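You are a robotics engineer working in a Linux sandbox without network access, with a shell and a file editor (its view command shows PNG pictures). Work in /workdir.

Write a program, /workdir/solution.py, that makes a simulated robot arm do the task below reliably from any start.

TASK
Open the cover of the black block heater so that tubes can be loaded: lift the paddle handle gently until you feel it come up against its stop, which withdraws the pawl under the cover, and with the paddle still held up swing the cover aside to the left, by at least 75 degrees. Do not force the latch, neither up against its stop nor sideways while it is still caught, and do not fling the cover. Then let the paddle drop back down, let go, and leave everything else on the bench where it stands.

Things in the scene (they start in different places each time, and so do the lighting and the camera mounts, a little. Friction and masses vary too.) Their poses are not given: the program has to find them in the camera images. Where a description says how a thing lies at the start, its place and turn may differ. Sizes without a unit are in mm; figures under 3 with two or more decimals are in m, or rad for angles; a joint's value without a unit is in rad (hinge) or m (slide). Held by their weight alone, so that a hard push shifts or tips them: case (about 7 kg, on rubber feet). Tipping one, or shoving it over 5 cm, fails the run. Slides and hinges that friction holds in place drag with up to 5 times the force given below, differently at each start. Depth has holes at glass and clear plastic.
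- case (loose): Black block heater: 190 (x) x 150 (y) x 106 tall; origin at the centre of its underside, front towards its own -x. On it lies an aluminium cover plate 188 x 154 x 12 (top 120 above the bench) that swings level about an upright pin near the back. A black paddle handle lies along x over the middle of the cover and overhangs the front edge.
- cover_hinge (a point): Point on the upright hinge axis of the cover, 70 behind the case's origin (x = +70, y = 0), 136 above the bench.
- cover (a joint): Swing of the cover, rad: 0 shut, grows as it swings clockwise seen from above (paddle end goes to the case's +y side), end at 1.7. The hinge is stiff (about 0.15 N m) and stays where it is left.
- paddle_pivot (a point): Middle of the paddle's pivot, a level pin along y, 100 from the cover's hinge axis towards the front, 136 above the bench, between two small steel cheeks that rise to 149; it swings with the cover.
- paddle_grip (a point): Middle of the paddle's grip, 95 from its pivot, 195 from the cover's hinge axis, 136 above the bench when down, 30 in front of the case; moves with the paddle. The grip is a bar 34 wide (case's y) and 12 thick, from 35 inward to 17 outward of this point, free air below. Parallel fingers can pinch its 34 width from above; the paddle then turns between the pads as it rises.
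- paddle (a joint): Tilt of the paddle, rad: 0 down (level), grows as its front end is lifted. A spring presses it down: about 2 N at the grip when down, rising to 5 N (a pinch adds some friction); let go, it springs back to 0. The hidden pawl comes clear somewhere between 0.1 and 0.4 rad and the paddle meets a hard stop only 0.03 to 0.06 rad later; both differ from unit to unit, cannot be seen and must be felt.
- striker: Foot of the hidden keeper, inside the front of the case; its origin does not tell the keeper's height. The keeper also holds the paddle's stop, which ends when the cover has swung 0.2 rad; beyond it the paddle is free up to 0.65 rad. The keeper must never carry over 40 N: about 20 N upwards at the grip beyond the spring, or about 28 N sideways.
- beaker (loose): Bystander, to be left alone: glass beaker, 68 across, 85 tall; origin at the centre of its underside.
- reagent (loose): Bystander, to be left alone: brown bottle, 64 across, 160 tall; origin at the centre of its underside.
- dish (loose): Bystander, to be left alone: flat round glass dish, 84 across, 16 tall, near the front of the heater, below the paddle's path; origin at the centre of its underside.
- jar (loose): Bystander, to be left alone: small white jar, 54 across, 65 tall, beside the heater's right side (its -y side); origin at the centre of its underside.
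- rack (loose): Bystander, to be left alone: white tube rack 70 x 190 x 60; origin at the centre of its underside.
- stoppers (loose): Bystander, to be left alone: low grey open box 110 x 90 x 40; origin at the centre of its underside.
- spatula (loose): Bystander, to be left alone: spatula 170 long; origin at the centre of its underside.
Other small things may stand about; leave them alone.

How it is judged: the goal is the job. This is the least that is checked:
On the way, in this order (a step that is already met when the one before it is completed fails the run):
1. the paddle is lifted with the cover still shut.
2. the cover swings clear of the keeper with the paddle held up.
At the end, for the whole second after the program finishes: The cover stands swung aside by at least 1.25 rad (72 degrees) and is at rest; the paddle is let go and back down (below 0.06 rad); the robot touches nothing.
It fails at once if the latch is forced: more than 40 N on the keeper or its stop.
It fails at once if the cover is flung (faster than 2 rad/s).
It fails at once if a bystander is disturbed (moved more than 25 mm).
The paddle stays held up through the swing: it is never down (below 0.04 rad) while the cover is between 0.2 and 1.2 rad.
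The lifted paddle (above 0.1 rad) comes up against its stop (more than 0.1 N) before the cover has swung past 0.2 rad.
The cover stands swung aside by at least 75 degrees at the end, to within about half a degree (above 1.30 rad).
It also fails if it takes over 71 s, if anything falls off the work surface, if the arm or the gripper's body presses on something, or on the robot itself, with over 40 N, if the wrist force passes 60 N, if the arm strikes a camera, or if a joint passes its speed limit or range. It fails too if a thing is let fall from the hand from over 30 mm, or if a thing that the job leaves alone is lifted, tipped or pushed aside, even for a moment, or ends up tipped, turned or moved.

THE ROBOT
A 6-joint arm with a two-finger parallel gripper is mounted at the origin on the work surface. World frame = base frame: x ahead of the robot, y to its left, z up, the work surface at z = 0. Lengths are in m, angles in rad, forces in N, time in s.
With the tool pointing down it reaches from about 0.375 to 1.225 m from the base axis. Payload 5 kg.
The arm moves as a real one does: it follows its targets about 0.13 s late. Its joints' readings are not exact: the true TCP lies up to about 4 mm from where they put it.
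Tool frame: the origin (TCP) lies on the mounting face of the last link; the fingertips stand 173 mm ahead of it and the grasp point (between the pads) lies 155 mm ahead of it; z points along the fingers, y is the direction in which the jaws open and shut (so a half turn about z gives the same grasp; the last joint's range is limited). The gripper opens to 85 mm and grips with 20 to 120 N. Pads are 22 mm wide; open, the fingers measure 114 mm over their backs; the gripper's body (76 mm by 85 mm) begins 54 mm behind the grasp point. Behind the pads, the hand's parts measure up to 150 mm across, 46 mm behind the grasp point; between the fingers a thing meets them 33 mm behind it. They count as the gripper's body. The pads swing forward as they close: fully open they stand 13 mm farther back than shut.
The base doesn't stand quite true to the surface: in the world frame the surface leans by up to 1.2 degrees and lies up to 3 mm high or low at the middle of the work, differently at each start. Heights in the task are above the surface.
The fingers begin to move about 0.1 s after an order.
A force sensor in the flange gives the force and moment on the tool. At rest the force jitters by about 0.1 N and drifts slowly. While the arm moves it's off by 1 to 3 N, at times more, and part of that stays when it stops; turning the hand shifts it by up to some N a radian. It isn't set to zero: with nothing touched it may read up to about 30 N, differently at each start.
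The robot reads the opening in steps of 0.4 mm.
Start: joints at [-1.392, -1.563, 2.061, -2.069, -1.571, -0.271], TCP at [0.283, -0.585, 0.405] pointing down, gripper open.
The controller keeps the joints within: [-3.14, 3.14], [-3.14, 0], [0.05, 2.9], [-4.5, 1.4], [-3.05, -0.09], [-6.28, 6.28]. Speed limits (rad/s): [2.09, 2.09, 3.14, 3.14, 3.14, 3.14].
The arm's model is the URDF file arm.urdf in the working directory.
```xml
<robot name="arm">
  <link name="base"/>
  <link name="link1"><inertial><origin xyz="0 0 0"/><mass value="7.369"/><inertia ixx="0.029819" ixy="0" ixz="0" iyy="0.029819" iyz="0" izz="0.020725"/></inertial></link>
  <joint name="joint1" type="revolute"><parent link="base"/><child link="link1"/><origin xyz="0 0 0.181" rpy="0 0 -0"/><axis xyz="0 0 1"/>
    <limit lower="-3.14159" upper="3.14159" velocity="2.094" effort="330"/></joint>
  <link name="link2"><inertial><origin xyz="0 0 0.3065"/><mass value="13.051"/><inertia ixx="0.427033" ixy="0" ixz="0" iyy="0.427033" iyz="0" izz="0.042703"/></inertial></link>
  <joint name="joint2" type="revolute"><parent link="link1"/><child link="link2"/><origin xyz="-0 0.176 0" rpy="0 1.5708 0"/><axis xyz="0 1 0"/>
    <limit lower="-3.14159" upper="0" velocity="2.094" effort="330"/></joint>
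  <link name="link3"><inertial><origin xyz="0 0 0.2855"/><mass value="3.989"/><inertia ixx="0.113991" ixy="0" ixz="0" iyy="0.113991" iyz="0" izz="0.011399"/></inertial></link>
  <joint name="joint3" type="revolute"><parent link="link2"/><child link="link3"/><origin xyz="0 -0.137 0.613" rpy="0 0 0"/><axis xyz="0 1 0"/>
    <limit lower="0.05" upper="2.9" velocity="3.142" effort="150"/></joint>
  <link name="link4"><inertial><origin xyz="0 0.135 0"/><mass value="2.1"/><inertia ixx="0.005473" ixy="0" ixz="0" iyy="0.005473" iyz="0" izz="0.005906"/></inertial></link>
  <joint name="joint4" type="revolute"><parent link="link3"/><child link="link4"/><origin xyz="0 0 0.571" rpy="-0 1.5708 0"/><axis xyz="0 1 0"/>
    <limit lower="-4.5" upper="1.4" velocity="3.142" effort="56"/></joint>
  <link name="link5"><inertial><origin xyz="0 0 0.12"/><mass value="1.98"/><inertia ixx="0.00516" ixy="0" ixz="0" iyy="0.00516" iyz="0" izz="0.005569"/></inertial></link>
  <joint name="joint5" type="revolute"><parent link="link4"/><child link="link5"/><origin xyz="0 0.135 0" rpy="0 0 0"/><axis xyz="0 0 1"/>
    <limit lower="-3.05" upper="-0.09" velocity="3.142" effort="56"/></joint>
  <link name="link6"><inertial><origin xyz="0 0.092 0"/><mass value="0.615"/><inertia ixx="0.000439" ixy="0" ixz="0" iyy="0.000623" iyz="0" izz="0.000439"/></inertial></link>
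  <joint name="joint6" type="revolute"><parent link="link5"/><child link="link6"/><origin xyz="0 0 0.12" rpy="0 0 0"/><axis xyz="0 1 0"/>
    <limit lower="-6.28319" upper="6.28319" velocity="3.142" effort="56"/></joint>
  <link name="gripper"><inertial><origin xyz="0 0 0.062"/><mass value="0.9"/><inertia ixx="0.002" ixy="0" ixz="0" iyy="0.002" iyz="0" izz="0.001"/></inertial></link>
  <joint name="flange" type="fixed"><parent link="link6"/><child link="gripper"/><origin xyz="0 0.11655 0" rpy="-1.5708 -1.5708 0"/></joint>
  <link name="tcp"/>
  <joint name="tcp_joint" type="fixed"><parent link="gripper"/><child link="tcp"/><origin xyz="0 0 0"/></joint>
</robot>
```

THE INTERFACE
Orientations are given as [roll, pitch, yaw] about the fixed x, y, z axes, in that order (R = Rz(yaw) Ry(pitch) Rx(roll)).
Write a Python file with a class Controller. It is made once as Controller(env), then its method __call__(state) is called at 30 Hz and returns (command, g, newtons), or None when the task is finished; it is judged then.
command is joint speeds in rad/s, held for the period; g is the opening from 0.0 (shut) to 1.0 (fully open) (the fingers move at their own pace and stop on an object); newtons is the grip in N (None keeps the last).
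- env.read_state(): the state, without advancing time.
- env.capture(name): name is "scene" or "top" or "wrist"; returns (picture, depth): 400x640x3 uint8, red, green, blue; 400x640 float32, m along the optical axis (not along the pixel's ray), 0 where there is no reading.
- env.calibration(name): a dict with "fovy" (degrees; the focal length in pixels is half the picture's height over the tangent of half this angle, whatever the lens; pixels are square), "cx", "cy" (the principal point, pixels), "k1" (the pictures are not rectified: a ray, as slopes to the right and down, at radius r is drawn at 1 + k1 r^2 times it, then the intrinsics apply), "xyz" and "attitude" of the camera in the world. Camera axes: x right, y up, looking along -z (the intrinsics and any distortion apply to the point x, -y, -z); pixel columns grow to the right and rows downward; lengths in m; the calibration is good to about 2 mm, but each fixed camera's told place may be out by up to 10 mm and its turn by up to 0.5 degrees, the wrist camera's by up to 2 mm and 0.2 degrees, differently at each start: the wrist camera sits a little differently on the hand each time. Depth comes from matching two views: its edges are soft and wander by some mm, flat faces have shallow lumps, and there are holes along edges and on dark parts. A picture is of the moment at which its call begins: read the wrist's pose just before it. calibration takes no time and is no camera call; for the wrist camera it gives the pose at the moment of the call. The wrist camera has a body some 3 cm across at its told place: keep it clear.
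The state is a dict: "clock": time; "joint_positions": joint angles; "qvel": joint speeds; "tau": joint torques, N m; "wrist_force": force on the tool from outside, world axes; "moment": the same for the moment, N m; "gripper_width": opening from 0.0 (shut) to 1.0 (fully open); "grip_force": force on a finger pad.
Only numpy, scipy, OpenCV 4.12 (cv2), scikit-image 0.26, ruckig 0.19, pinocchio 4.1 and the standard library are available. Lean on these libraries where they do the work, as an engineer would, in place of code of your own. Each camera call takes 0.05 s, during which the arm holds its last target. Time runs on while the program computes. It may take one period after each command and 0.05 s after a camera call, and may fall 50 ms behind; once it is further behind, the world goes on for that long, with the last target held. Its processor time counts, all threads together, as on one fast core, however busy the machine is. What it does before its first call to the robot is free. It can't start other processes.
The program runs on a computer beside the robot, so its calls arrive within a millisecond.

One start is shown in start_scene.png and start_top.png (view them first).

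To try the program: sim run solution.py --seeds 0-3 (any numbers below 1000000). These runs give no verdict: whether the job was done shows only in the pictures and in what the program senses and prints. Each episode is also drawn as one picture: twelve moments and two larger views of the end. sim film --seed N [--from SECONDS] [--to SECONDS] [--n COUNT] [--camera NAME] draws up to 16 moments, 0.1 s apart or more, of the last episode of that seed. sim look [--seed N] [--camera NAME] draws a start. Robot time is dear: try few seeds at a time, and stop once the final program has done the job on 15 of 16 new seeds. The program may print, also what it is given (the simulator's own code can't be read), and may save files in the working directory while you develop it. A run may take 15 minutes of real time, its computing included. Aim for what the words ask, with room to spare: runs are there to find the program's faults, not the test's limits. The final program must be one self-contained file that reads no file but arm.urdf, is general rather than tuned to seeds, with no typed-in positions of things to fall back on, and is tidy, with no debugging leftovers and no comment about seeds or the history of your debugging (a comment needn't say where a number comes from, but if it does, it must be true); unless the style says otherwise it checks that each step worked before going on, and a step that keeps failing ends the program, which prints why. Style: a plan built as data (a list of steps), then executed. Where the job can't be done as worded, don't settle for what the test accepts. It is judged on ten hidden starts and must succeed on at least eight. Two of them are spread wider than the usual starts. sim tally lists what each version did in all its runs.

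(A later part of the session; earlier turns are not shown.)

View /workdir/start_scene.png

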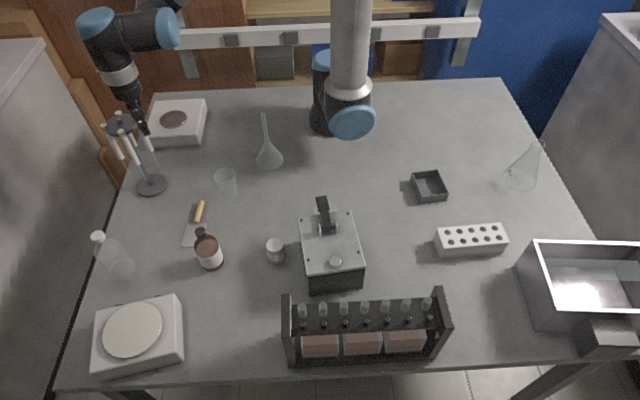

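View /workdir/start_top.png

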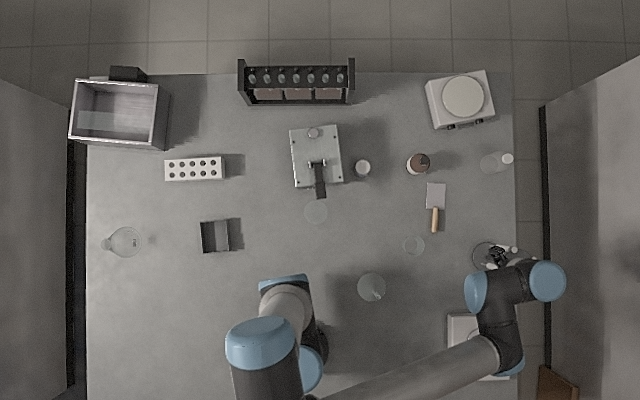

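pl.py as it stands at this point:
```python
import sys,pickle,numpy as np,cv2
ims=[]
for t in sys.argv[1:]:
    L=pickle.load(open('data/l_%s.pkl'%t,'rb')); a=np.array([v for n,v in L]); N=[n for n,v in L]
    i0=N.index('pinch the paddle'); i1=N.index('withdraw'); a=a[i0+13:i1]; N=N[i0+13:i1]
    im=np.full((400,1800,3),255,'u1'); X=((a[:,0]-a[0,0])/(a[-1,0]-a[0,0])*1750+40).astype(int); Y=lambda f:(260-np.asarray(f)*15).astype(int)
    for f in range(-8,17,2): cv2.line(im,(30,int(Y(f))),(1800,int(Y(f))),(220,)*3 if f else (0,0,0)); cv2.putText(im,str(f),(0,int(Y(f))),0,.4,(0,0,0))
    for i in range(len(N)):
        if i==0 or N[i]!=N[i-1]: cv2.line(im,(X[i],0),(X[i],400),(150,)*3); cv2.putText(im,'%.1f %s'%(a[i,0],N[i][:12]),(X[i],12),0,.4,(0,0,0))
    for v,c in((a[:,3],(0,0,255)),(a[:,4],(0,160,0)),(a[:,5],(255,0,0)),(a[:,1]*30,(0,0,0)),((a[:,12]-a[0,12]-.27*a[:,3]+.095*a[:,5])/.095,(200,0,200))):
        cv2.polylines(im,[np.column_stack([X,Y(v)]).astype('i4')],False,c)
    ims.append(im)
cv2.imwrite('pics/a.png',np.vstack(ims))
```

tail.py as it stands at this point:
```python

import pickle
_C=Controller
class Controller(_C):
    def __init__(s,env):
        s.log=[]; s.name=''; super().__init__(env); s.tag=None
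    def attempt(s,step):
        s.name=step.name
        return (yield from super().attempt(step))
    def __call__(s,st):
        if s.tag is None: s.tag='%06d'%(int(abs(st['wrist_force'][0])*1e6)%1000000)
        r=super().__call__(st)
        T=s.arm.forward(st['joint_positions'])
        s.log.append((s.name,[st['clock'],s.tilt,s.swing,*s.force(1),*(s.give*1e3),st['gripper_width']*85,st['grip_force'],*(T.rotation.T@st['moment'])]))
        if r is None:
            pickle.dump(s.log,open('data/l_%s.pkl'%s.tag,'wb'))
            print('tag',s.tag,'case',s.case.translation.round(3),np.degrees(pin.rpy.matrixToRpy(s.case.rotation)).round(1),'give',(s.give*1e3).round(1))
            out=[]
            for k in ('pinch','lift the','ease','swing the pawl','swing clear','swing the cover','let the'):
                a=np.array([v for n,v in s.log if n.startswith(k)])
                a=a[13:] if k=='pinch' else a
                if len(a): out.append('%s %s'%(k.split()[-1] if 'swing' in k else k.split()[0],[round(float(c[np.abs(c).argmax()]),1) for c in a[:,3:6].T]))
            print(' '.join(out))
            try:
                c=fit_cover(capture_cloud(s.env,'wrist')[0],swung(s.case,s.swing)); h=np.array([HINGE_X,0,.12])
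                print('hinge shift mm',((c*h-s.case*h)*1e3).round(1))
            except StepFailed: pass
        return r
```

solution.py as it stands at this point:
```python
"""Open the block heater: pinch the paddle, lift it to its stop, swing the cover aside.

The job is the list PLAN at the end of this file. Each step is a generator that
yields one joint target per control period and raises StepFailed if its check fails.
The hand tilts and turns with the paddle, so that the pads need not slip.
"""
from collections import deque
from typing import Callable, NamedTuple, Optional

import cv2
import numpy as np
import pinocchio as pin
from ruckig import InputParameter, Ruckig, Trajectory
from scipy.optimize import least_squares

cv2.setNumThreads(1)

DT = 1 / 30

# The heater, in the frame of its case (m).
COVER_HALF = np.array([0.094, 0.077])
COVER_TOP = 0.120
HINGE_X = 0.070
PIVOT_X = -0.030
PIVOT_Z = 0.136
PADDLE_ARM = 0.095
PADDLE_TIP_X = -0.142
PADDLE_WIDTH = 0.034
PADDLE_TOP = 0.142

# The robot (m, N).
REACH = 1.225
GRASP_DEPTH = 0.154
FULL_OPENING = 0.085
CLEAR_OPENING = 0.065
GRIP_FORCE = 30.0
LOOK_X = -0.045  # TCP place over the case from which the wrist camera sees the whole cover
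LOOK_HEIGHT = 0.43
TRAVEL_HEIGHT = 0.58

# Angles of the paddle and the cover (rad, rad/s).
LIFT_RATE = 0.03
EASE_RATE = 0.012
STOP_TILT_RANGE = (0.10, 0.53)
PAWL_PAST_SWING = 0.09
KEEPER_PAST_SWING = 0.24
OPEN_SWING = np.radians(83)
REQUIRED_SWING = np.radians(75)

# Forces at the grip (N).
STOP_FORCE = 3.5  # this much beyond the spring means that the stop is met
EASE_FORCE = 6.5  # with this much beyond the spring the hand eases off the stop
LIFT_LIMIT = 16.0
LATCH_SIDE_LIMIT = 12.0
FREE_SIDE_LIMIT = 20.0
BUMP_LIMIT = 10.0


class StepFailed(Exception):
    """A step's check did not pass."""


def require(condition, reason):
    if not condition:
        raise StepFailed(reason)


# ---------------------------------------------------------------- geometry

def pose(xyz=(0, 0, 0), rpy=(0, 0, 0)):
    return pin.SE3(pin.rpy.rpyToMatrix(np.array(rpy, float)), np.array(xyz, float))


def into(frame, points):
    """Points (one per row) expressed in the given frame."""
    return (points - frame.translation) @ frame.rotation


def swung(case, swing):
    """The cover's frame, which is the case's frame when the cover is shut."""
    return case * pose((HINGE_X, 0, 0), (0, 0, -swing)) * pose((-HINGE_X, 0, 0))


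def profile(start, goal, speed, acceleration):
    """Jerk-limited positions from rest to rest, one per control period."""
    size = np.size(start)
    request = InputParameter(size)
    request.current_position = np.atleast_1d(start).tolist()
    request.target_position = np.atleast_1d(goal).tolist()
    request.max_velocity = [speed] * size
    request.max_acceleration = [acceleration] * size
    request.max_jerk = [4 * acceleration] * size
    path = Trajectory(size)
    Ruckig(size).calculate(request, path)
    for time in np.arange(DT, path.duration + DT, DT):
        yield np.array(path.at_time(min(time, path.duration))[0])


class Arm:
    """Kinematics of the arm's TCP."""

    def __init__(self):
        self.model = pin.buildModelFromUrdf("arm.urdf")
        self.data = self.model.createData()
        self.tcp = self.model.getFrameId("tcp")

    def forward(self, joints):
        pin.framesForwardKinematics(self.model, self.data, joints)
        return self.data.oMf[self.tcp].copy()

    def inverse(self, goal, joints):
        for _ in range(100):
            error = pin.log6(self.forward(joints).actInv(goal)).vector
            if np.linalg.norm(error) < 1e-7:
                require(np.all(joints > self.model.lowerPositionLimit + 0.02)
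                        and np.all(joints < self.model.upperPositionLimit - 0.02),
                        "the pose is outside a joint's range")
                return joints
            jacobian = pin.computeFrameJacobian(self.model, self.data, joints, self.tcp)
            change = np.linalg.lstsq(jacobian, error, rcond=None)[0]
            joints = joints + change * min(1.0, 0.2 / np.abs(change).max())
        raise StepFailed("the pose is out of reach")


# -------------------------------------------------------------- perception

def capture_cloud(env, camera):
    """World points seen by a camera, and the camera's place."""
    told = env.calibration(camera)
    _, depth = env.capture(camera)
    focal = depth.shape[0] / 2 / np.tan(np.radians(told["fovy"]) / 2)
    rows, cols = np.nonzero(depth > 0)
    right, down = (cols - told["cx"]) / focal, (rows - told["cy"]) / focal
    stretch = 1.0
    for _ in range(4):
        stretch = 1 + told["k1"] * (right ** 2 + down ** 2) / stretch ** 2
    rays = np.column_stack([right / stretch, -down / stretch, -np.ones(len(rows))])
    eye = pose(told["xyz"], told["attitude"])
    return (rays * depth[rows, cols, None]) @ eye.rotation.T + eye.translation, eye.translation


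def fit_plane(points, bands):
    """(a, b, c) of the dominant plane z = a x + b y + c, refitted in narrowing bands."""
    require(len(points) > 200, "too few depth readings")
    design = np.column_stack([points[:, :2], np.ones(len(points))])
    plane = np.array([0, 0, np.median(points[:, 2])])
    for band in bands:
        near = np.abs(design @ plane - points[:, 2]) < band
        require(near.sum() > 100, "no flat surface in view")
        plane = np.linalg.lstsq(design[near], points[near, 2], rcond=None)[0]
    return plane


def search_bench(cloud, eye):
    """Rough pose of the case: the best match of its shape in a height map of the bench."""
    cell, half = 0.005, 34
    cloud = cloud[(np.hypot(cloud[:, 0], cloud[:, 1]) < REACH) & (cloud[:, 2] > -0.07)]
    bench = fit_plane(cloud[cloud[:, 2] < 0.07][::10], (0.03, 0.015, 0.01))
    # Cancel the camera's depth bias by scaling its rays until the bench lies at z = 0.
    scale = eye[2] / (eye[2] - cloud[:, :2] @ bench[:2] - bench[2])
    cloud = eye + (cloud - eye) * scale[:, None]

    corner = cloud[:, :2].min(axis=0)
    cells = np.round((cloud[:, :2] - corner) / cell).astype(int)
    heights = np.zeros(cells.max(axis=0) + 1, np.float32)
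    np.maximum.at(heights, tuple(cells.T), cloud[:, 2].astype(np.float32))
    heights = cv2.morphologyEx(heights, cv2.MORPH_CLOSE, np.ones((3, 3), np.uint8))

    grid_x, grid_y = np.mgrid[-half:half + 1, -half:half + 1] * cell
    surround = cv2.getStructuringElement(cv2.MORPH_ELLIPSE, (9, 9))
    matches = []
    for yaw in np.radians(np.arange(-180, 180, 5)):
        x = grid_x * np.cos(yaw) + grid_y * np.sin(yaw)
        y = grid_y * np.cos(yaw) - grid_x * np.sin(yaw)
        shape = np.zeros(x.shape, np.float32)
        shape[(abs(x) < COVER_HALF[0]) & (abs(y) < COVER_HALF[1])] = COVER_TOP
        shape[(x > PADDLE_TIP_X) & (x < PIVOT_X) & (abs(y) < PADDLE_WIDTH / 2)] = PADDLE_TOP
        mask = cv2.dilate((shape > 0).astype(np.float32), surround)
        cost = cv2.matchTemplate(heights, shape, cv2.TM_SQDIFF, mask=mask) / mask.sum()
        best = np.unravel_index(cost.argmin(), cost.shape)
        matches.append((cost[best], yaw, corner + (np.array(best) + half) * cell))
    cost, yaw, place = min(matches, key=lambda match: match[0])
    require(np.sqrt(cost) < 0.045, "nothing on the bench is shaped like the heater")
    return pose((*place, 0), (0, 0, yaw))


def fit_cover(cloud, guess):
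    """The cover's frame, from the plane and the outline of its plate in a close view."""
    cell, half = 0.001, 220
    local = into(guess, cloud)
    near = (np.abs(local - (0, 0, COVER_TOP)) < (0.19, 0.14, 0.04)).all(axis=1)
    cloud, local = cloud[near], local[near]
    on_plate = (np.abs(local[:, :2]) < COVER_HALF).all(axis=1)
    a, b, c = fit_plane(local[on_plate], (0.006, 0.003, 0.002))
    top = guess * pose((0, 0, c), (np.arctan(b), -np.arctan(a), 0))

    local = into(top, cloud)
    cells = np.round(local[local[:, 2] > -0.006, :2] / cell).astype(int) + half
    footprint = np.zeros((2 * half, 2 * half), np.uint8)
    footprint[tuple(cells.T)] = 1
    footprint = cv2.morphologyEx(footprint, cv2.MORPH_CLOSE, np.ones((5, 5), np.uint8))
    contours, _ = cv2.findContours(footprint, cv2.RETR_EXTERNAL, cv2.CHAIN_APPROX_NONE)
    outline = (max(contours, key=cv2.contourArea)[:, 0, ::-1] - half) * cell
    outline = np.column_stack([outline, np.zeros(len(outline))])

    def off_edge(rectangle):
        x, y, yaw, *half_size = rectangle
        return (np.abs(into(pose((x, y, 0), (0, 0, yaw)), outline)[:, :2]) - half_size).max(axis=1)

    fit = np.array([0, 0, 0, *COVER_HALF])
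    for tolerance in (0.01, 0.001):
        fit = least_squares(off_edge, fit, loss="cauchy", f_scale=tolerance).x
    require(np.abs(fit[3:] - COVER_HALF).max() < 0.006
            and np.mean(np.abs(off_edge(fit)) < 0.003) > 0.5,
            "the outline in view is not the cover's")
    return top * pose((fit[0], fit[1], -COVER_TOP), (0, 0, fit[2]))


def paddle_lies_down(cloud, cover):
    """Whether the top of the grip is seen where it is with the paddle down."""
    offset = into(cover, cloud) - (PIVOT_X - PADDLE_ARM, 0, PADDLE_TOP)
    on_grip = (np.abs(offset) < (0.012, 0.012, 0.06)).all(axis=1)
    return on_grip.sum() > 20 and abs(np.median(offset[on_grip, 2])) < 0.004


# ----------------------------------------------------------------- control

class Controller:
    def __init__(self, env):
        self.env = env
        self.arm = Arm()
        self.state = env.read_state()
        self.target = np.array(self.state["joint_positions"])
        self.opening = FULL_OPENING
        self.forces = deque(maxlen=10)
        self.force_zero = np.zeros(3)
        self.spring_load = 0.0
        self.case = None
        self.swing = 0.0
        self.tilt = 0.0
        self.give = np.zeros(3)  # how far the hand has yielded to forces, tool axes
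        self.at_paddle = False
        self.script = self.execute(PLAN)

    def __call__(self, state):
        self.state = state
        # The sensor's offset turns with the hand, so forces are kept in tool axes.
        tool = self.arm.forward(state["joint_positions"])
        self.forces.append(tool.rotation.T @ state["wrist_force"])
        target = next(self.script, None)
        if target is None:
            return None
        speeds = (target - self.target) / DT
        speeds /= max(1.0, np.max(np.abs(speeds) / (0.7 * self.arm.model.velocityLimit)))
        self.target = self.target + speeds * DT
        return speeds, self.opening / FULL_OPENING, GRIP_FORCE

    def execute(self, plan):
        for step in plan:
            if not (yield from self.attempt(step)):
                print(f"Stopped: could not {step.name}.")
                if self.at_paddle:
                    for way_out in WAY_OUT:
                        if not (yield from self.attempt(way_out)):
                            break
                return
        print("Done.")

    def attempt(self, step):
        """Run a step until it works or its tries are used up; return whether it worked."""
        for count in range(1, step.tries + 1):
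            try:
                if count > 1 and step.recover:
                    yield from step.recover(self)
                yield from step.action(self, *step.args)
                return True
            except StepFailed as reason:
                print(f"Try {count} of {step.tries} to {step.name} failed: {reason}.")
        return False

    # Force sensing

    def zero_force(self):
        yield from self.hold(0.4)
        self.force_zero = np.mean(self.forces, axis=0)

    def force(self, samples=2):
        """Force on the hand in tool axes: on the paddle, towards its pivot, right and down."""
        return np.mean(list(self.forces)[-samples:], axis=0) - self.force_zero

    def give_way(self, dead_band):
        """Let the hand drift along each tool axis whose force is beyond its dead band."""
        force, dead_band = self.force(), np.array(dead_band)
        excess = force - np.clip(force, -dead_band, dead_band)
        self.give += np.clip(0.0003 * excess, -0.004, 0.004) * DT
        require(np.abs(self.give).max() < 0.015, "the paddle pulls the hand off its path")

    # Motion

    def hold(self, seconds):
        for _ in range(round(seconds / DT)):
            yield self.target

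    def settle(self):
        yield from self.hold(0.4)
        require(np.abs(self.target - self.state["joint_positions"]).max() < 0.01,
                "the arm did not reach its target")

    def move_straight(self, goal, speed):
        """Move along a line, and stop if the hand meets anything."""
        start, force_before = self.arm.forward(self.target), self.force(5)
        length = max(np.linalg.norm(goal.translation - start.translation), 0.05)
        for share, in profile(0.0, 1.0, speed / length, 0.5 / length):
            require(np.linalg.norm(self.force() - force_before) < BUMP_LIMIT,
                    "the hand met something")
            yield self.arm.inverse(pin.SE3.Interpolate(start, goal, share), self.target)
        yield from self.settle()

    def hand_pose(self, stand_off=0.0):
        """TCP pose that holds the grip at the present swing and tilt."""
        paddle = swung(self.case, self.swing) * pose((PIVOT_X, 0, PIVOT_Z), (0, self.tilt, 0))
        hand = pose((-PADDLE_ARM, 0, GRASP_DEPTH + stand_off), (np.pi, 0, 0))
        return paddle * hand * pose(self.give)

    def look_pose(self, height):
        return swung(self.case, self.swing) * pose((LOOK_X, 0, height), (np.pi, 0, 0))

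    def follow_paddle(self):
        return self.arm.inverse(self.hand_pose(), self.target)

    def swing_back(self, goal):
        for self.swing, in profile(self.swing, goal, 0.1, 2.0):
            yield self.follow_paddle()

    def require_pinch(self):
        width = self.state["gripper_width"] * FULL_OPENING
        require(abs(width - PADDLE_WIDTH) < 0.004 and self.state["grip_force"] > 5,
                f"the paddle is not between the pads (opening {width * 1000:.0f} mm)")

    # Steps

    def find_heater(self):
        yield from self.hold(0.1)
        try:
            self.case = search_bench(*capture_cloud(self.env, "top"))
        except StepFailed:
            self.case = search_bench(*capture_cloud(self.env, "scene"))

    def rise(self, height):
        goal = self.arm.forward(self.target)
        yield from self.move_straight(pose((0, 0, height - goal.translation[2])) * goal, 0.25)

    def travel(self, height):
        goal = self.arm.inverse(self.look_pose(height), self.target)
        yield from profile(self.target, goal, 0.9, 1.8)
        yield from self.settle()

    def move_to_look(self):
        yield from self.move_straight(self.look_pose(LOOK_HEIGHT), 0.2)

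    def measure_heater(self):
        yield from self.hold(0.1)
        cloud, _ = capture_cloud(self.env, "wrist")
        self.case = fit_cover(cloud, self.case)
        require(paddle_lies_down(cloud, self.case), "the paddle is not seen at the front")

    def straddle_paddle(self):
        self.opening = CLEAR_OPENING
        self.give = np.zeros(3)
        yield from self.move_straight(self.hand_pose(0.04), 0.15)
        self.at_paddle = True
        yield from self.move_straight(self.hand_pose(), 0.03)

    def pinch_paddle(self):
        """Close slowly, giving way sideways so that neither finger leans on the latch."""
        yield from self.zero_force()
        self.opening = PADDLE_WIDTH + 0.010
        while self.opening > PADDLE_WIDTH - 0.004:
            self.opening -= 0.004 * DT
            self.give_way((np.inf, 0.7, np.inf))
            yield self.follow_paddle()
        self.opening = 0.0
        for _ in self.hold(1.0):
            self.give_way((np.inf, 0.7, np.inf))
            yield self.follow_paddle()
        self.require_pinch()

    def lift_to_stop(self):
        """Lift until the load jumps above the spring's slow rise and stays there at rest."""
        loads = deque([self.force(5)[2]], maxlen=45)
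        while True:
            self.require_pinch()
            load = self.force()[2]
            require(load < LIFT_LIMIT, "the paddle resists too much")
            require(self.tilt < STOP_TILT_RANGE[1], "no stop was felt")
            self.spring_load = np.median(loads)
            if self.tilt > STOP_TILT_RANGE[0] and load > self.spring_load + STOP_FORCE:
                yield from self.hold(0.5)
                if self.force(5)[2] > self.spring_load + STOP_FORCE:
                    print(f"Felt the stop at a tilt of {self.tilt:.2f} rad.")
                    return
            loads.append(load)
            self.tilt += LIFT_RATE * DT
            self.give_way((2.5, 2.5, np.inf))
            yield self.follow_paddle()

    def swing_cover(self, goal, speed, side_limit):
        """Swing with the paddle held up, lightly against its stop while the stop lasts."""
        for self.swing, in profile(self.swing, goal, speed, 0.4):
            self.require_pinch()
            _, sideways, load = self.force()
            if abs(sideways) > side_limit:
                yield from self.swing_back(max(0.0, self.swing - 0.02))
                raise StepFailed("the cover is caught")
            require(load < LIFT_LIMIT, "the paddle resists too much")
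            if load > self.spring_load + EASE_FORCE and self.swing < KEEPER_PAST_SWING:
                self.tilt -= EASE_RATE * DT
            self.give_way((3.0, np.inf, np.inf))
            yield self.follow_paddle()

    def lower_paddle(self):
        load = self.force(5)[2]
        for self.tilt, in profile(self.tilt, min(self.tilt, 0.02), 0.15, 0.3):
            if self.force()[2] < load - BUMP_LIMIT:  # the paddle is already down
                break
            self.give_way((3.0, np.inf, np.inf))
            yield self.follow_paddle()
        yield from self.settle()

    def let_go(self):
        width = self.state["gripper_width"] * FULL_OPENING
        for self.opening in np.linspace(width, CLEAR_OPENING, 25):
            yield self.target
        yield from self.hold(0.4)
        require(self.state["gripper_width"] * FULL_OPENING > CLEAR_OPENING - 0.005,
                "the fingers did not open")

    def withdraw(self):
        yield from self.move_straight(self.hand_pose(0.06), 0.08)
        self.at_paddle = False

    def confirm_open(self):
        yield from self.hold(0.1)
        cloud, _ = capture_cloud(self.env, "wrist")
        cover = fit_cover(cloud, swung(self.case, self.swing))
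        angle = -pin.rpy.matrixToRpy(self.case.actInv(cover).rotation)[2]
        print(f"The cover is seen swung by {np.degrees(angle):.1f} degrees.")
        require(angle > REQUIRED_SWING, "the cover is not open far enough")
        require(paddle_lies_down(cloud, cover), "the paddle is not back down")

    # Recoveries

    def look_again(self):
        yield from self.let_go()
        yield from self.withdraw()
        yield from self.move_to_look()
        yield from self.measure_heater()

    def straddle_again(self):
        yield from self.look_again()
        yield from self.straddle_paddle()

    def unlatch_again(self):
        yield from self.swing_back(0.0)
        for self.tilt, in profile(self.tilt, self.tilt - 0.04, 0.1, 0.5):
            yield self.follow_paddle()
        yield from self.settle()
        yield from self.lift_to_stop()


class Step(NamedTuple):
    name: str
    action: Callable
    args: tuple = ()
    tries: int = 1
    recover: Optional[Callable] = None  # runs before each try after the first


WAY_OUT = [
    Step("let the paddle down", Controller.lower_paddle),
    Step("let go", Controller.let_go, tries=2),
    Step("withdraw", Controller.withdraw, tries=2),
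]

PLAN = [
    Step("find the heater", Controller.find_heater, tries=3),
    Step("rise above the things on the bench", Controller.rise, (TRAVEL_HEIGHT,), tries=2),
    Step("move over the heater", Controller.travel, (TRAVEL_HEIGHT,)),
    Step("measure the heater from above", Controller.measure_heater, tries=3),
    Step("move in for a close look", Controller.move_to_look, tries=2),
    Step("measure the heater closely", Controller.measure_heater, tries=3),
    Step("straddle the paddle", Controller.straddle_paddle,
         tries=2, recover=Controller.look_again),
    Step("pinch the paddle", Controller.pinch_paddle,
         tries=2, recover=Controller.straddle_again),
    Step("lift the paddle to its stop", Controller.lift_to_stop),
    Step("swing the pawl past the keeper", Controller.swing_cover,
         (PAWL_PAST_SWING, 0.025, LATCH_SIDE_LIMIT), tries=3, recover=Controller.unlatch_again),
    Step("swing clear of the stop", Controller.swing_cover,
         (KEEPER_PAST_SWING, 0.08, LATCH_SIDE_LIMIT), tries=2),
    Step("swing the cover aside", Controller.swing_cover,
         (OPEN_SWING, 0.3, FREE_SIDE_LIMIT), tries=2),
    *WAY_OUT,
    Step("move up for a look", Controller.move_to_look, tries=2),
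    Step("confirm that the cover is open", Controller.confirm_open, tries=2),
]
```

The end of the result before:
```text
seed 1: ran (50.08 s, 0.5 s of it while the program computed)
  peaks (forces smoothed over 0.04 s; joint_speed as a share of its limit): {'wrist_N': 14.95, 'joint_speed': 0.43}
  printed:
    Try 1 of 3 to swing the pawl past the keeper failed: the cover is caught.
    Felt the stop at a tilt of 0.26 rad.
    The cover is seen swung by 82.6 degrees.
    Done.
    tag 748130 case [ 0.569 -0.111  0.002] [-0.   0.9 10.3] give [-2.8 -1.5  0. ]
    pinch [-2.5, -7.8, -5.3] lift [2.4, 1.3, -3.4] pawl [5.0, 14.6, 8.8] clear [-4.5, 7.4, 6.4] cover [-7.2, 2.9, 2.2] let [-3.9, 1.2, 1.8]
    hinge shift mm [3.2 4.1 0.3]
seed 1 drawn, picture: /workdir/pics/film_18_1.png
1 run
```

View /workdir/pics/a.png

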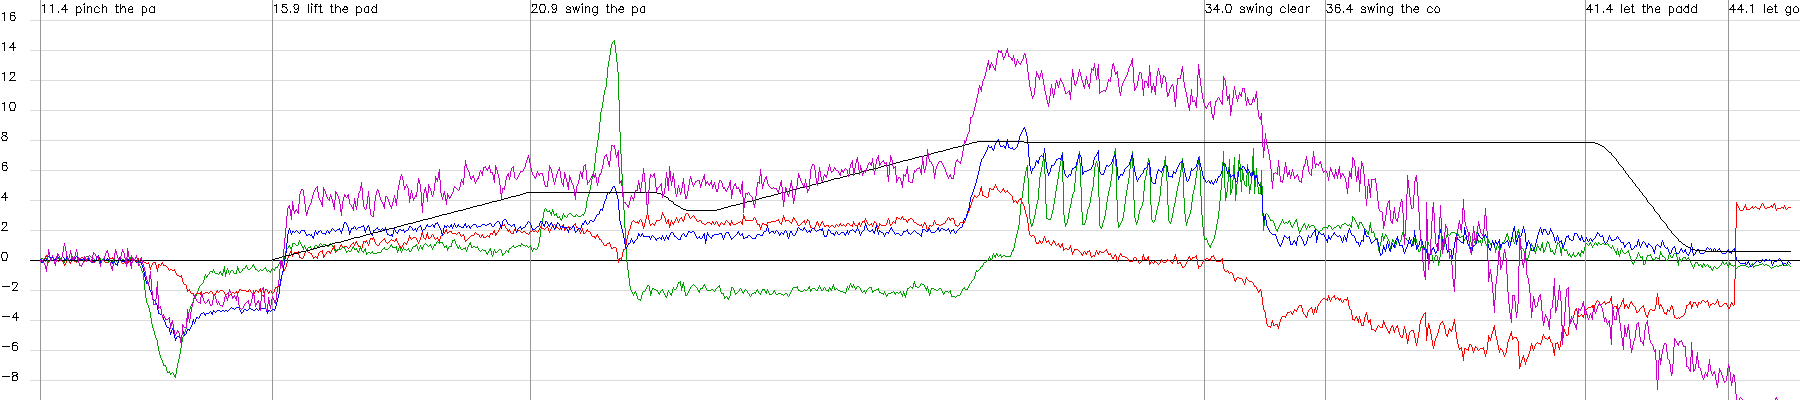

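```bash
cd /workdir; sed -i 's/LATCH_SIDE_LIMIT = 12.0/LATCH_SIDE_LIMIT = 14.0/' solution.py; sed -n '15,60p;215,500p' solution.py; sim run solution.py --seeds 100-105
```

```text

cv2.setNumThreads(1)

DT = 1 / 30

# The heater, in the frame of its case (m).
COVER_HALF = np.array([0.094, 0.077])
COVER_TOP = 0.120
HINGE_X = 0.070
PIVOT_X = -0.030
PIVOT_Z = 0.136
PADDLE_ARM = 0.095
PADDLE_TIP_X = -0.142
PADDLE_WIDTH = 0.034
PADDLE_TOP = 0.142

# The robot (m, N).
REACH = 1.225
GRASP_DEPTH = 0.154
FULL_OPENING = 0.085
CLEAR_OPENING = 0.065
GRIP_FORCE = 30.0
LOOK_X = -0.045  # TCP place over the case from which the wrist camera sees the whole cover
LOOK_HEIGHT = 0.43
TRAVEL_HEIGHT = 0.58

# Angles of the paddle and the cover (rad, rad/s).
LIFT_RATE = 0.03
EASE_RATE = 0.012
STOP_TILT_RANGE = (0.10, 0.53)
PAWL_PAST_SWING = 0.09
KEEPER_PAST_SWING = 0.24
OPEN_SWING = np.radians(83)
REQUIRED_SWING = np.radians(75)

# Forces at the grip (N).
STOP_FORCE = 3.5  # this much beyond the spring means that the stop is met
EASE_FORCE = 6.5  # with this much beyond the spring the hand eases off the stop
LIFT_LIMIT = 16.0
LATCH_SIDE_LIMIT = 14.0
FREE_SIDE_LIMIT = 20.0
BUMP_LIMIT = 10.0


class StepFailed(Exception):
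    """A step's check did not pass."""
            "the outline in view is not the cover's")
    return top * pose((fit[0], fit[1], -COVER_TOP), (0, 0, fit[2]))


def paddle_lies_down(cloud, cover):
    """Whether the top of the grip is seen where it is with the paddle down."""
    offset = into(cover, cloud) - (PIVOT_X - PADDLE_ARM, 0, PADDLE_TOP)
    on_grip = (np.abs(offset) < (0.012, 0.012, 0.06)).all(axis=1)
    return on_grip.sum() > 20 and abs(np.median(offset[on_grip, 2])) < 0.004


# ----------------------------------------------------------------- control

class Controller:
    def __init__(self, env):
        self.env = env
        self.arm = Arm()
        self.state = env.read_state()
        self.target = np.array(self.state["joint_positions"])
        self.opening = FULL_OPENING
        self.forces = deque(maxlen=10)
        self.force_zero = np.zeros(3)
        self.spring_load = 0.0
        self.case = None
        self.swing = 0.0
        self.tilt = 0.0
        self.give = np.zeros(3)  # how far the hand has yielded to forces, tool axes
        self.at_paddle = False
        self.script = self.execute(PLAN)

    def __call__(self, state):
        self.state = state
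        # The sensor's offset turns with the hand, so forces are kept in tool axes.
        tool = self.arm.forward(state["joint_positions"])
        self.forces.append(tool.rotation.T @ state["wrist_force"])
        target = next(self.script, None)
        if target is None:
            return None
        speeds = (target - self.target) / DT
        speeds /= max(1.0, np.max(np.abs(speeds) / (0.7 * self.arm.model.velocityLimit)))
        self.target = self.target + speeds * DT
        return speeds, self.opening / FULL_OPENING, GRIP_FORCE

    def execute(self, plan):
        for step in plan:
            if not (yield from self.attempt(step)):
                print(f"Stopped: could not {step.name}.")
                if self.at_paddle:
                    for way_out in WAY_OUT:
                        if not (yield from self.attempt(way_out)):
                            break
                return
        print("Done.")

    def attempt(self, step):
        """Run a step until it works or its tries are used up; return whether it worked."""
        for count in range(1, step.tries + 1):
            try:
                if count > 1 and step.recover:
                    yield from step.recover(self)
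                yield from step.action(self, *step.args)
                return True
            except StepFailed as reason:
                print(f"Try {count} of {step.tries} to {step.name} failed: {reason}.")
        return False

    # Force sensing

    def zero_force(self):
        yield from self.hold(0.4)
        self.force_zero = np.mean(self.forces, axis=0)

    def force(self, samples=2):
        """Force on the hand in tool axes: on the paddle, towards its pivot, right and down."""
        return np.mean(list(self.forces)[-samples:], axis=0) - self.force_zero

    def give_way(self, dead_band):
        """Let the hand drift along each tool axis whose force is beyond its dead band."""
        force, dead_band = self.force(), np.array(dead_band)
        excess = force - np.clip(force, -dead_band, dead_band)
        self.give += np.clip(0.0003 * excess, -0.004, 0.004) * DT
        require(np.abs(self.give).max() < 0.015, "the paddle pulls the hand off its path")

    # Motion

    def hold(self, seconds):
        for _ in range(round(seconds / DT)):
            yield self.target

    def settle(self):
        yield from self.hold(0.4)
        require(np.abs(self.target - self.state["joint_positions"]).max() < 0.01,
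                "the arm did not reach its target")

    def move_straight(self, goal, speed):
        """Move along a line, and stop if the hand meets anything."""
        start, force_before = self.arm.forward(self.target), self.force(5)
        length = max(np.linalg.norm(goal.translation - start.translation), 0.05)
        for share, in profile(0.0, 1.0, speed / length, 0.5 / length):
            require(np.linalg.norm(self.force() - force_before) < BUMP_LIMIT,
                    "the hand met something")
            yield self.arm.inverse(pin.SE3.Interpolate(start, goal, share), self.target)
        yield from self.settle()

    def hand_pose(self, stand_off=0.0):
        """TCP pose that holds the grip at the present swing and tilt."""
        paddle = swung(self.case, self.swing) * pose((PIVOT_X, 0, PIVOT_Z), (0, self.tilt, 0))
        hand = pose((-PADDLE_ARM, 0, GRASP_DEPTH + stand_off), (np.pi, 0, 0))
        return paddle * hand * pose(self.give)

    def look_pose(self, height):
        return swung(self.case, self.swing) * pose((LOOK_X, 0, height), (np.pi, 0, 0))

    def follow_paddle(self):
        return self.arm.inverse(self.hand_pose(), self.target)

    def swing_back(self, goal):
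        for self.swing, in profile(self.swing, goal, 0.1, 2.0):
            yield self.follow_paddle()

    def require_pinch(self):
        width = self.state["gripper_width"] * FULL_OPENING
        require(abs(width - PADDLE_WIDTH) < 0.004 and self.state["grip_force"] > 5,
                f"the paddle is not between the pads (opening {width * 1000:.0f} mm)")

    # Steps

    def find_heater(self):
        yield from self.hold(0.1)
        try:
            self.case = search_bench(*capture_cloud(self.env, "top"))
        except StepFailed:
            self.case = search_bench(*capture_cloud(self.env, "scene"))

    def rise(self, height):
        goal = self.arm.forward(self.target)
        yield from self.move_straight(pose((0, 0, height - goal.translation[2])) * goal, 0.25)

    def travel(self, height):
        goal = self.arm.inverse(self.look_pose(height), self.target)
        yield from profile(self.target, goal, 0.9, 1.8)
        yield from self.settle()

    def move_to_look(self):
        yield from self.move_straight(self.look_pose(LOOK_HEIGHT), 0.2)

    def measure_heater(self):
        yield from self.hold(0.1)
        cloud, _ = capture_cloud(self.env, "wrist")
        self.case = fit_cover(cloud, self.case)
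        require(paddle_lies_down(cloud, self.case), "the paddle is not seen at the front")

    def straddle_paddle(self):
        self.opening = CLEAR_OPENING
        self.give = np.zeros(3)
        yield from self.move_straight(self.hand_pose(0.04), 0.15)
        self.at_paddle = True
        yield from self.move_straight(self.hand_pose(), 0.03)

    def pinch_paddle(self):
        """Close slowly, giving way sideways so that neither finger leans on the latch."""
        yield from self.zero_force()
        self.opening = PADDLE_WIDTH + 0.010
        while self.opening > PADDLE_WIDTH - 0.004:
            self.opening -= 0.004 * DT
            self.give_way((np.inf, 0.7, np.inf))
            yield self.follow_paddle()
        self.opening = 0.0
        for _ in self.hold(1.0):
            self.give_way((np.inf, 0.7, np.inf))
            yield self.follow_paddle()
        self.require_pinch()

    def lift_to_stop(self):
        """Lift until the load jumps above the spring's slow rise and stays there at rest."""
        loads = deque([self.force(5)[2]], maxlen=45)
        while True:
            self.require_pinch()
            load = self.force()[2]
            require(load < LIFT_LIMIT, "the paddle resists too much")
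            require(self.tilt < STOP_TILT_RANGE[1], "no stop was felt")
            self.spring_load = np.median(loads)
            if self.tilt > STOP_TILT_RANGE[0] and load > self.spring_load + STOP_FORCE:
                yield from self.hold(0.5)
                if self.force(5)[2] > self.spring_load + STOP_FORCE:
                    print(f"Felt the stop at a tilt of {self.tilt:.2f} rad.")
                    return
            loads.append(load)
            self.tilt += LIFT_RATE * DT
            self.give_way((2.5, 2.5, np.inf))
            yield self.follow_paddle()

    def swing_cover(self, goal, speed, side_limit):
        """Swing with the paddle held up, lightly against its stop while the stop lasts."""
        for self.swing, in profile(self.swing, goal, speed, 0.4):
            self.require_pinch()
            _, sideways, load = self.force()
            if abs(sideways) > side_limit:
                yield from self.swing_back(max(0.0, self.swing - 0.02))
                raise StepFailed("the cover is caught")
            require(load < LIFT_LIMIT, "the paddle resists too much")
            if load > self.spring_load + EASE_FORCE and self.swing < KEEPER_PAST_SWING:
                self.tilt -= EASE_RATE * DT
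            self.give_way((3.0, np.inf, np.inf))
            yield self.follow_paddle()

    def lower_paddle(self):
        load = self.force(5)[2]
        for self.tilt, in profile(self.tilt, min(self.tilt, 0.02), 0.15, 0.3):
            if self.force()[2] < load - BUMP_LIMIT:  # the paddle is already down
                break
            self.give_way((3.0, np.inf, np.inf))
            yield self.follow_paddle()
        yield from self.settle()

    def let_go(self):
        width = self.state["gripper_width"] * FULL_OPENING
        for self.opening in np.linspace(width, CLEAR_OPENING, 25):
            yield self.target
        yield from self.hold(0.4)
        require(self.state["gripper_width"] * FULL_OPENING > CLEAR_OPENING - 0.005,
                "the fingers did not open")

    def withdraw(self):
        yield from self.move_straight(self.hand_pose(0.06), 0.08)
        self.at_paddle = False

    def confirm_open(self):
        yield from self.hold(0.1)
        cloud, _ = capture_cloud(self.env, "wrist")
        cover = fit_cover(cloud, swung(self.case, self.swing))
        angle = -pin.rpy.matrixToRpy(self.case.actInv(cover).rotation)[2]
        print(f"The cover is seen swung by {np.degrees(angle):.1f} degrees.")
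        require(angle > REQUIRED_SWING, "the cover is not open far enough")
        require(paddle_lies_down(cloud, cover), "the paddle is not back down")

    # Recoveries

    def look_again(self):
        yield from self.let_go()
        yield from self.withdraw()
        yield from self.move_to_look()
        yield from self.measure_heater()

    def straddle_again(self):
        yield from self.look_again()
        yield from self.straddle_paddle()

    def unlatch_again(self):
        yield from self.swing_back(0.0)
        for self.tilt, in profile(self.tilt, self.tilt - 0.04, 0.1, 0.5):
            yield self.follow_paddle()
        yield from self.settle()
        yield from self.lift_to_stop()


class Step(NamedTuple):
    name: str
    action: Callable
    args: tuple = ()
    tries: int = 1
    recover: Optional[Callable] = None  # runs before each try after the first


WAY_OUT = [
    Step("let the paddle down", Controller.lower_paddle),
    Step("let go", Controller.let_go, tries=2),
    Step("withdraw", Controller.withdraw, tries=2),
]

PLAN = [
    Step("find the heater", Controller.find_heater, tries=3),
    Step("rise above the things on the bench", Controller.rise, (TRAVEL_HEIGHT,), tries=2),
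    Step("move over the heater", Controller.travel, (TRAVEL_HEIGHT,)),
    Step("measure the heater from above", Controller.measure_heater, tries=3),
    Step("move in for a close look", Controller.move_to_look, tries=2),
    Step("measure the heater closely", Controller.measure_heater, tries=3),
    Step("straddle the paddle", Controller.straddle_paddle,
         tries=2, recover=Controller.look_again),
    Step("pinch the paddle", Controller.pinch_paddle,
         tries=2, recover=Controller.straddle_again),
    Step("lift the paddle to its stop", Controller.lift_to_stop),
    Step("swing the pawl past the keeper", Controller.swing_cover,
         (PAWL_PAST_SWING, 0.025, LATCH_SIDE_LIMIT), tries=3, recover=Controller.unlatch_again),
    Step("swing clear of the stop", Controller.swing_cover,
         (KEEPER_PAST_SWING, 0.08, LATCH_SIDE_LIMIT), tries=2),
seed 100: ran (51.54 s, 0.57 s of it while the program computed)
  peaks (forces smoothed over 0.04 s; joint_speed as a share of its limit): {'wrist_N': 9.24, 'joint_speed': 0.43}
  printed:
    Felt the stop at a tilt of 0.42 rad.
    The cover is seen swung by 82.5 degrees.
    Done.
seed 101: ran (43.12 s, 0.33 s of it while the program computed)
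  peaks (forces smoothed over 0.04 s; joint_speed as a share of its limit): {'wrist_N': 8.84, 'joint_speed': 0.4}
  printed:
    Felt the stop at a tilt of 0.26 rad.
    Try 1 of 2 to swing the cover aside failed: the cover is caught.
    Try 2 of 2 to swing the cover aside failed: the cover is caught.
    Stopped: could not swing the cover aside.
seed 102: ran (48.75 s, 0.55 s of it while the program computed)
  peaks (forces smoothed over 0.04 s; joint_speed as a share of its limit): {'wrist_N': 8.7, 'joint_speed': 0.43}
  printed:
    Felt the stop at a tilt of 0.35 rad.
    The cover is seen swung by 82.7 degrees.
    Done.
seed 103: ran (50.44 s, 0.61 s of it while the program computed)
  peaks (forces smoothed over 0.04 s; joint_speed as a share of its limit): {'wrist_N': 9.52, 'joint_speed': 0.43}
  printed:
    Felt the stop at a tilt of 0.40 rad.
    The cover is seen swung by 82.6 degrees.
    Done.
seed 104: ran (45.53 s, 0.57 s of it while the program computed)
  peaks (forces smoothed over 0.04 s; joint_speed as a share of its limit): {'wrist_N': 10.98, 'joint_speed': 0.43}
  printed:
    Felt the stop at a tilt of 0.27 rad.
    The cover is seen swung by 82.3 degrees.
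    Done.
seed 105: ran (46.28 s, 0.55 s of it while the program computed)
  peaks (forces smoothed over 0.04 s; joint_speed as a share of its limit): {'wrist_N': 10.4, 'joint_speed': 0.43}
  printed:
    Felt the stop at a tilt of 0.28 rad.
    The cover is seen swung by 83.0 degrees.
    Done.
seed 100 drawn, picture: /workdir/pics/film_24_100.png
seed 101 drawn, picture: /workdir/pics/film_24_101.png
seed 102 drawn, picture: /workdir/pics/film_24_102.png
seed 103 drawn, picture: /workdir/pics/film_24_103.png
seed 104 drawn, picture: /workdir/pics/film_24_104.png
seed 105 drawn, picture: /workdir/pics/film_24_105.png
6 run
```

```bash
cd /workdir; sed -i "s/\*(T.rotation.T@st\['moment'\])\]/*(T.rotation.T@st['moment']),*st['wrist_force'],*T.rotation.ravel(),*st['joint_positions']]/" tail.py; cat solution.py tail.py > dev.py; sim run dev.py --seeds 101; t=$(ls -t data/l_* | head -1 | sed 's/.*l_//;s/.pkl//'); python3 pl.py $t
cat > t4.py <<'E'
import pickle,numpy as np,sys
np.set_printoptions(precision=2,suppress=True,linewidth=200)
L=pickle.load(open('data/l_%s.pkl'%sys.argv[1],'rb'))
for n,v in L[::25]:
    v=np.array(v); R=v[17:26].reshape(3,3); print('%5.1f'%v[0],n[:16].ljust(16),v[1:3],'yaw %.2f'%np.arctan2(R[1,0],R[0,0]),'world',v[14:17],'tool',R.T@v[14:17])
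E
python3 t4.py $t
```

View /workdir/pics/a.png

```text
seed 101: ran (43.17 s, 0.33 s of it while the program computed)
  peaks (forces smoothed over 0.04 s; joint_speed as a share of its limit): {'wrist_N': 8.84, 'joint_speed': 0.4}
  printed:
    Felt the stop at a tilt of 0.26 rad.
    Try 1 of 2 to swing the cover aside failed: the cover is caught.
    Try 2 of 2 to swing the cover aside failed: the cover is caught.
    Stopped: could not swing the cover aside.
    tag 952303 case [ 0.504 -0.219  0.002] [ -0.1  -1.3 -23.3] give [-2.5 -0.6  0. ]
    pinch [-2.5, -5.6, -3.5] lift [5.3, 1.4, 5.0] pawl [5.1, 5.9, 4.9] clear [2.8, 4.6, 3.1] cover [-7.3, -23.4, -2.8] let [-3.6, -23.1, 2.8]
seed 101 drawn, picture: /workdir/pics/film_25_101.png
1 run
  0.0 find the heater  [0. 0.] yaw -1.12 world [ 5.95 -9.81 -2.56] tool [11.43 -1.09  2.56]
  1.2 rise above the t [0. 0.] yaw -1.12 world [  5.59 -10.46  -3.13] tool [11.86 -0.48  3.13]
  2.0 rise above the t [0. 0.] yaw -1.12 world [ 5.99 -9.81 -2.76] tool [11.44 -1.13  2.76]
  2.9 move over the he [0. 0.] yaw -1.02 world [  4.86 -12.04  -2.48] tool [12.82  2.16  2.41]
  3.7 move over the he [0. 0.] yaw -0.46 world [ 4.28 -9.88 -2.08] tool [8.2  6.97 2.13]
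  4.6 move in for a cl [0. 0.] yaw -0.44 world [  4.61 -11.36  -2.28] tool [8.98 8.35 2.28]
  5.4 move in for a cl [0. 0.] yaw -0.41 world [  4.34 -11.54  -4.2 ] tool [8.52 8.84 4.36]
  6.3 straddle the pad [0. 0.] yaw -0.41 world [  3.97 -10.89  -2.25] tool [7.9  8.44 2.43]
  7.2 straddle the pad [0. 0.] yaw -0.41 world [  4.   -11.92  -2.5 ] tool [8.32 9.36 2.7 ]
  8.0 straddle the pad [0. 0.] yaw -0.41 world [  4.75 -10.8   -2.21] tool [8.58 8.04 2.43]
  8.8 straddle the pad [0. 0.] yaw -0.41 world [  4.4  -10.83  -2.27] tool [8.27 8.2  2.48]
  9.7 straddle the pad [0. 0.] yaw -0.41 world [  4.18 -11.29  -2.36] tool [8.25 8.72 2.57]
 10.5 pinch the paddle [0. 0.] yaw -0.41 world [  4.73 -11.22  -2.22] tool [8.73 8.43 2.44]
 11.3 pinch the paddle [0. 0.] yaw -0.41 world [  4.63 -11.33  -2.34] tool [8.68 8.57 2.56]
 12.2 pinch the paddle [0. 0.] yaw -0.41 world [  4.6  -11.13  -2.13] tool [8.57 8.4  2.34]
 13.0 pinch the paddle [0. 0.] yaw -0.41 world [  4.4  -11.    -2.38] tool [8.34 8.36 2.59]
 13.8 pinch the paddle [0. 0.] yaw -0.41 world [ 3.55 -8.04  1.06] tool [ 6.46  5.99 -0.9 ]
 14.7 pinch the paddle [0. 0.] yaw -0.41 world [ 2.74 -9.64  0.58] tool [ 6.34  7.77 -0.41]
 15.5 lift the paddle  [0. 0.] yaw -0.41 world [ 2.81 -9.85  0.31] tool [ 6.48  7.94 -0.14]
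 16.3 lift the paddle  [0.03 0.  ] yaw -0.41 world [  4.77 -11.49  -4.03] tool [8.93 8.66 4.04]
 17.1 lift the paddle  [0.05 0.  ] yaw -0.41 world [  4.45 -11.21  -3.71] tool [8.61 8.53 3.51]
 18.0 lift the paddle  [0.08 0.  ] yaw -0.41 world [  4.07 -11.66  -4.05] tool [8.54 9.09 3.65]
 18.8 lift the paddle  [0.1 0. ] yaw -0.41 world [  4.43 -11.58  -3.85] tool [8.91 8.88 3.21]
 19.6 lift the paddle  [0.13 0.  ] yaw -0.41 world [  4.52 -10.9   -4.53] tool [8.88 8.21 3.67]
 20.5 lift the paddle  [0.15 0.  ] yaw -0.41 world [  4.59 -10.93  -4.24] tool [9.   8.22 3.16]
 21.3 lift the paddle  [0.18 0.  ] yaw -0.41 world [  4.4  -11.54  -3.88] tool [9.09 8.85 2.57]
 22.1 lift the paddle  [0.2 0. ] yaw -0.41 world [  4.38 -11.24  -3.82] tool [9.   8.58 2.3 ]
 23.0 lift the paddle  [0.23 0.  ] yaw -0.41 world [  4.49 -11.12  -3.46] tool [9.04 8.43 1.71]
 23.8 lift the paddle  [0.25 0.  ] yaw -0.41 world [  4.93 -12.02  -6.4 ] tool [10.48  9.07  4.18]
 24.6 swing the pawl p [0.26 0.  ] yaw -0.41 world [  5.23 -14.42  -9.72] tool [12.47 11.15  7.06]
 25.5 swing the pawl p [0.26 0.02] yaw -0.43 world [  2.46 -15.57  -8.18] tool [10.34 13.13  5.99]
 26.3 swing the pawl p [0.26 0.05] yaw -0.45 world [  3.27 -13.29  -8.18] tool [10.35 10.55  5.97]
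 27.1 swing the pawl p [0.26 0.07] yaw -0.47 world [  3.39 -12.96  -7.79] tool [10.43 10.02  5.55]
 28.0 swing the pawl p [0.26 0.09] yaw -0.49 world [  2.63 -15.06  -8.07] tool [11.   12.05  5.69]
 28.8 swing clear of t [0.26 0.12] yaw -0.51 world [  1.48 -14.95  -7.36] tool [10.08 12.31  5.18]
 29.6 swing clear of t [0.26 0.18] yaw -0.58 world [  2.22 -10.37  -2.95] tool [8.   7.47 1.12]
 30.5 swing clear of t [0.26 0.24] yaw -0.64 world [ 1.76 -9.94 -2.82] tool [7.8  6.92 1.03]
 31.3 swing the cover  [0.26 0.32] yaw -0.69 world [ 1.65 -9.05 -3.03] tool [7.54 5.94 1.3 ]
 32.1 swing the cover  [0.26 0.56] yaw -0.92 world [ 1.07 -5.18 -1.32] tool [4.94 2.3  0.15]
 33.0 swing the cover  [0.26 0.81] yaw -1.17 world [ 3.37 -2.26 -2.26] tool [ 3.84 -2.19  1.42]
 33.8 swing the cover  [0.26 1.06] yaw -1.42 world [ 6.36 -1.01 -1.34] tool [ 2.25 -6.11  0.94]
 34.6 swing the cover  [0.26 1.31] yaw -1.66 world [ 9.2  -2.18 -2.76] tool [ 1.94 -9.31  2.56]
 35.5 swing the cover  [0.26 1.45] yaw -1.84 world [10.23 -6.21 -4.15] tool [  4.18 -11.44   3.48]
 36.3 let the paddle d [0.25 1.41] yaw -1.81 world [12.94 -9.52 -5.49] tool [  7.35 -14.73   4.14]
 37.1 let the paddle d [0.18 1.41] yaw -1.81 world [13.05 -8.19 -4.55] tool [  5.67 -14.53   3.86]
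 38.0 let the paddle d [0.05 1.41] yaw -1.81 world [13.2  -7.97 -4.56] tool [  4.9  -14.61   4.57]
 38.8 let the paddle d [0.02 1.41] yaw -1.81 world [12.37 -8.22 -4.39] tool [  5.09 -13.88   4.64]
 39.6 let go           [0.02 1.41] yaw -1.81 world [ 7.27 -9.68 -2.44] tool [ 7.69 -9.32  2.55]
 40.5 withdraw         [0.02 1.41] yaw -1.81 world [ 7.34 -9.48 -2.86] tool [ 7.49 -9.33  2.97]
 41.3 withdraw         [0.02 1.41] yaw -1.81 world [ 7.05 -9.71 -1.76] tool [ 7.76 -9.13  1.86]
```

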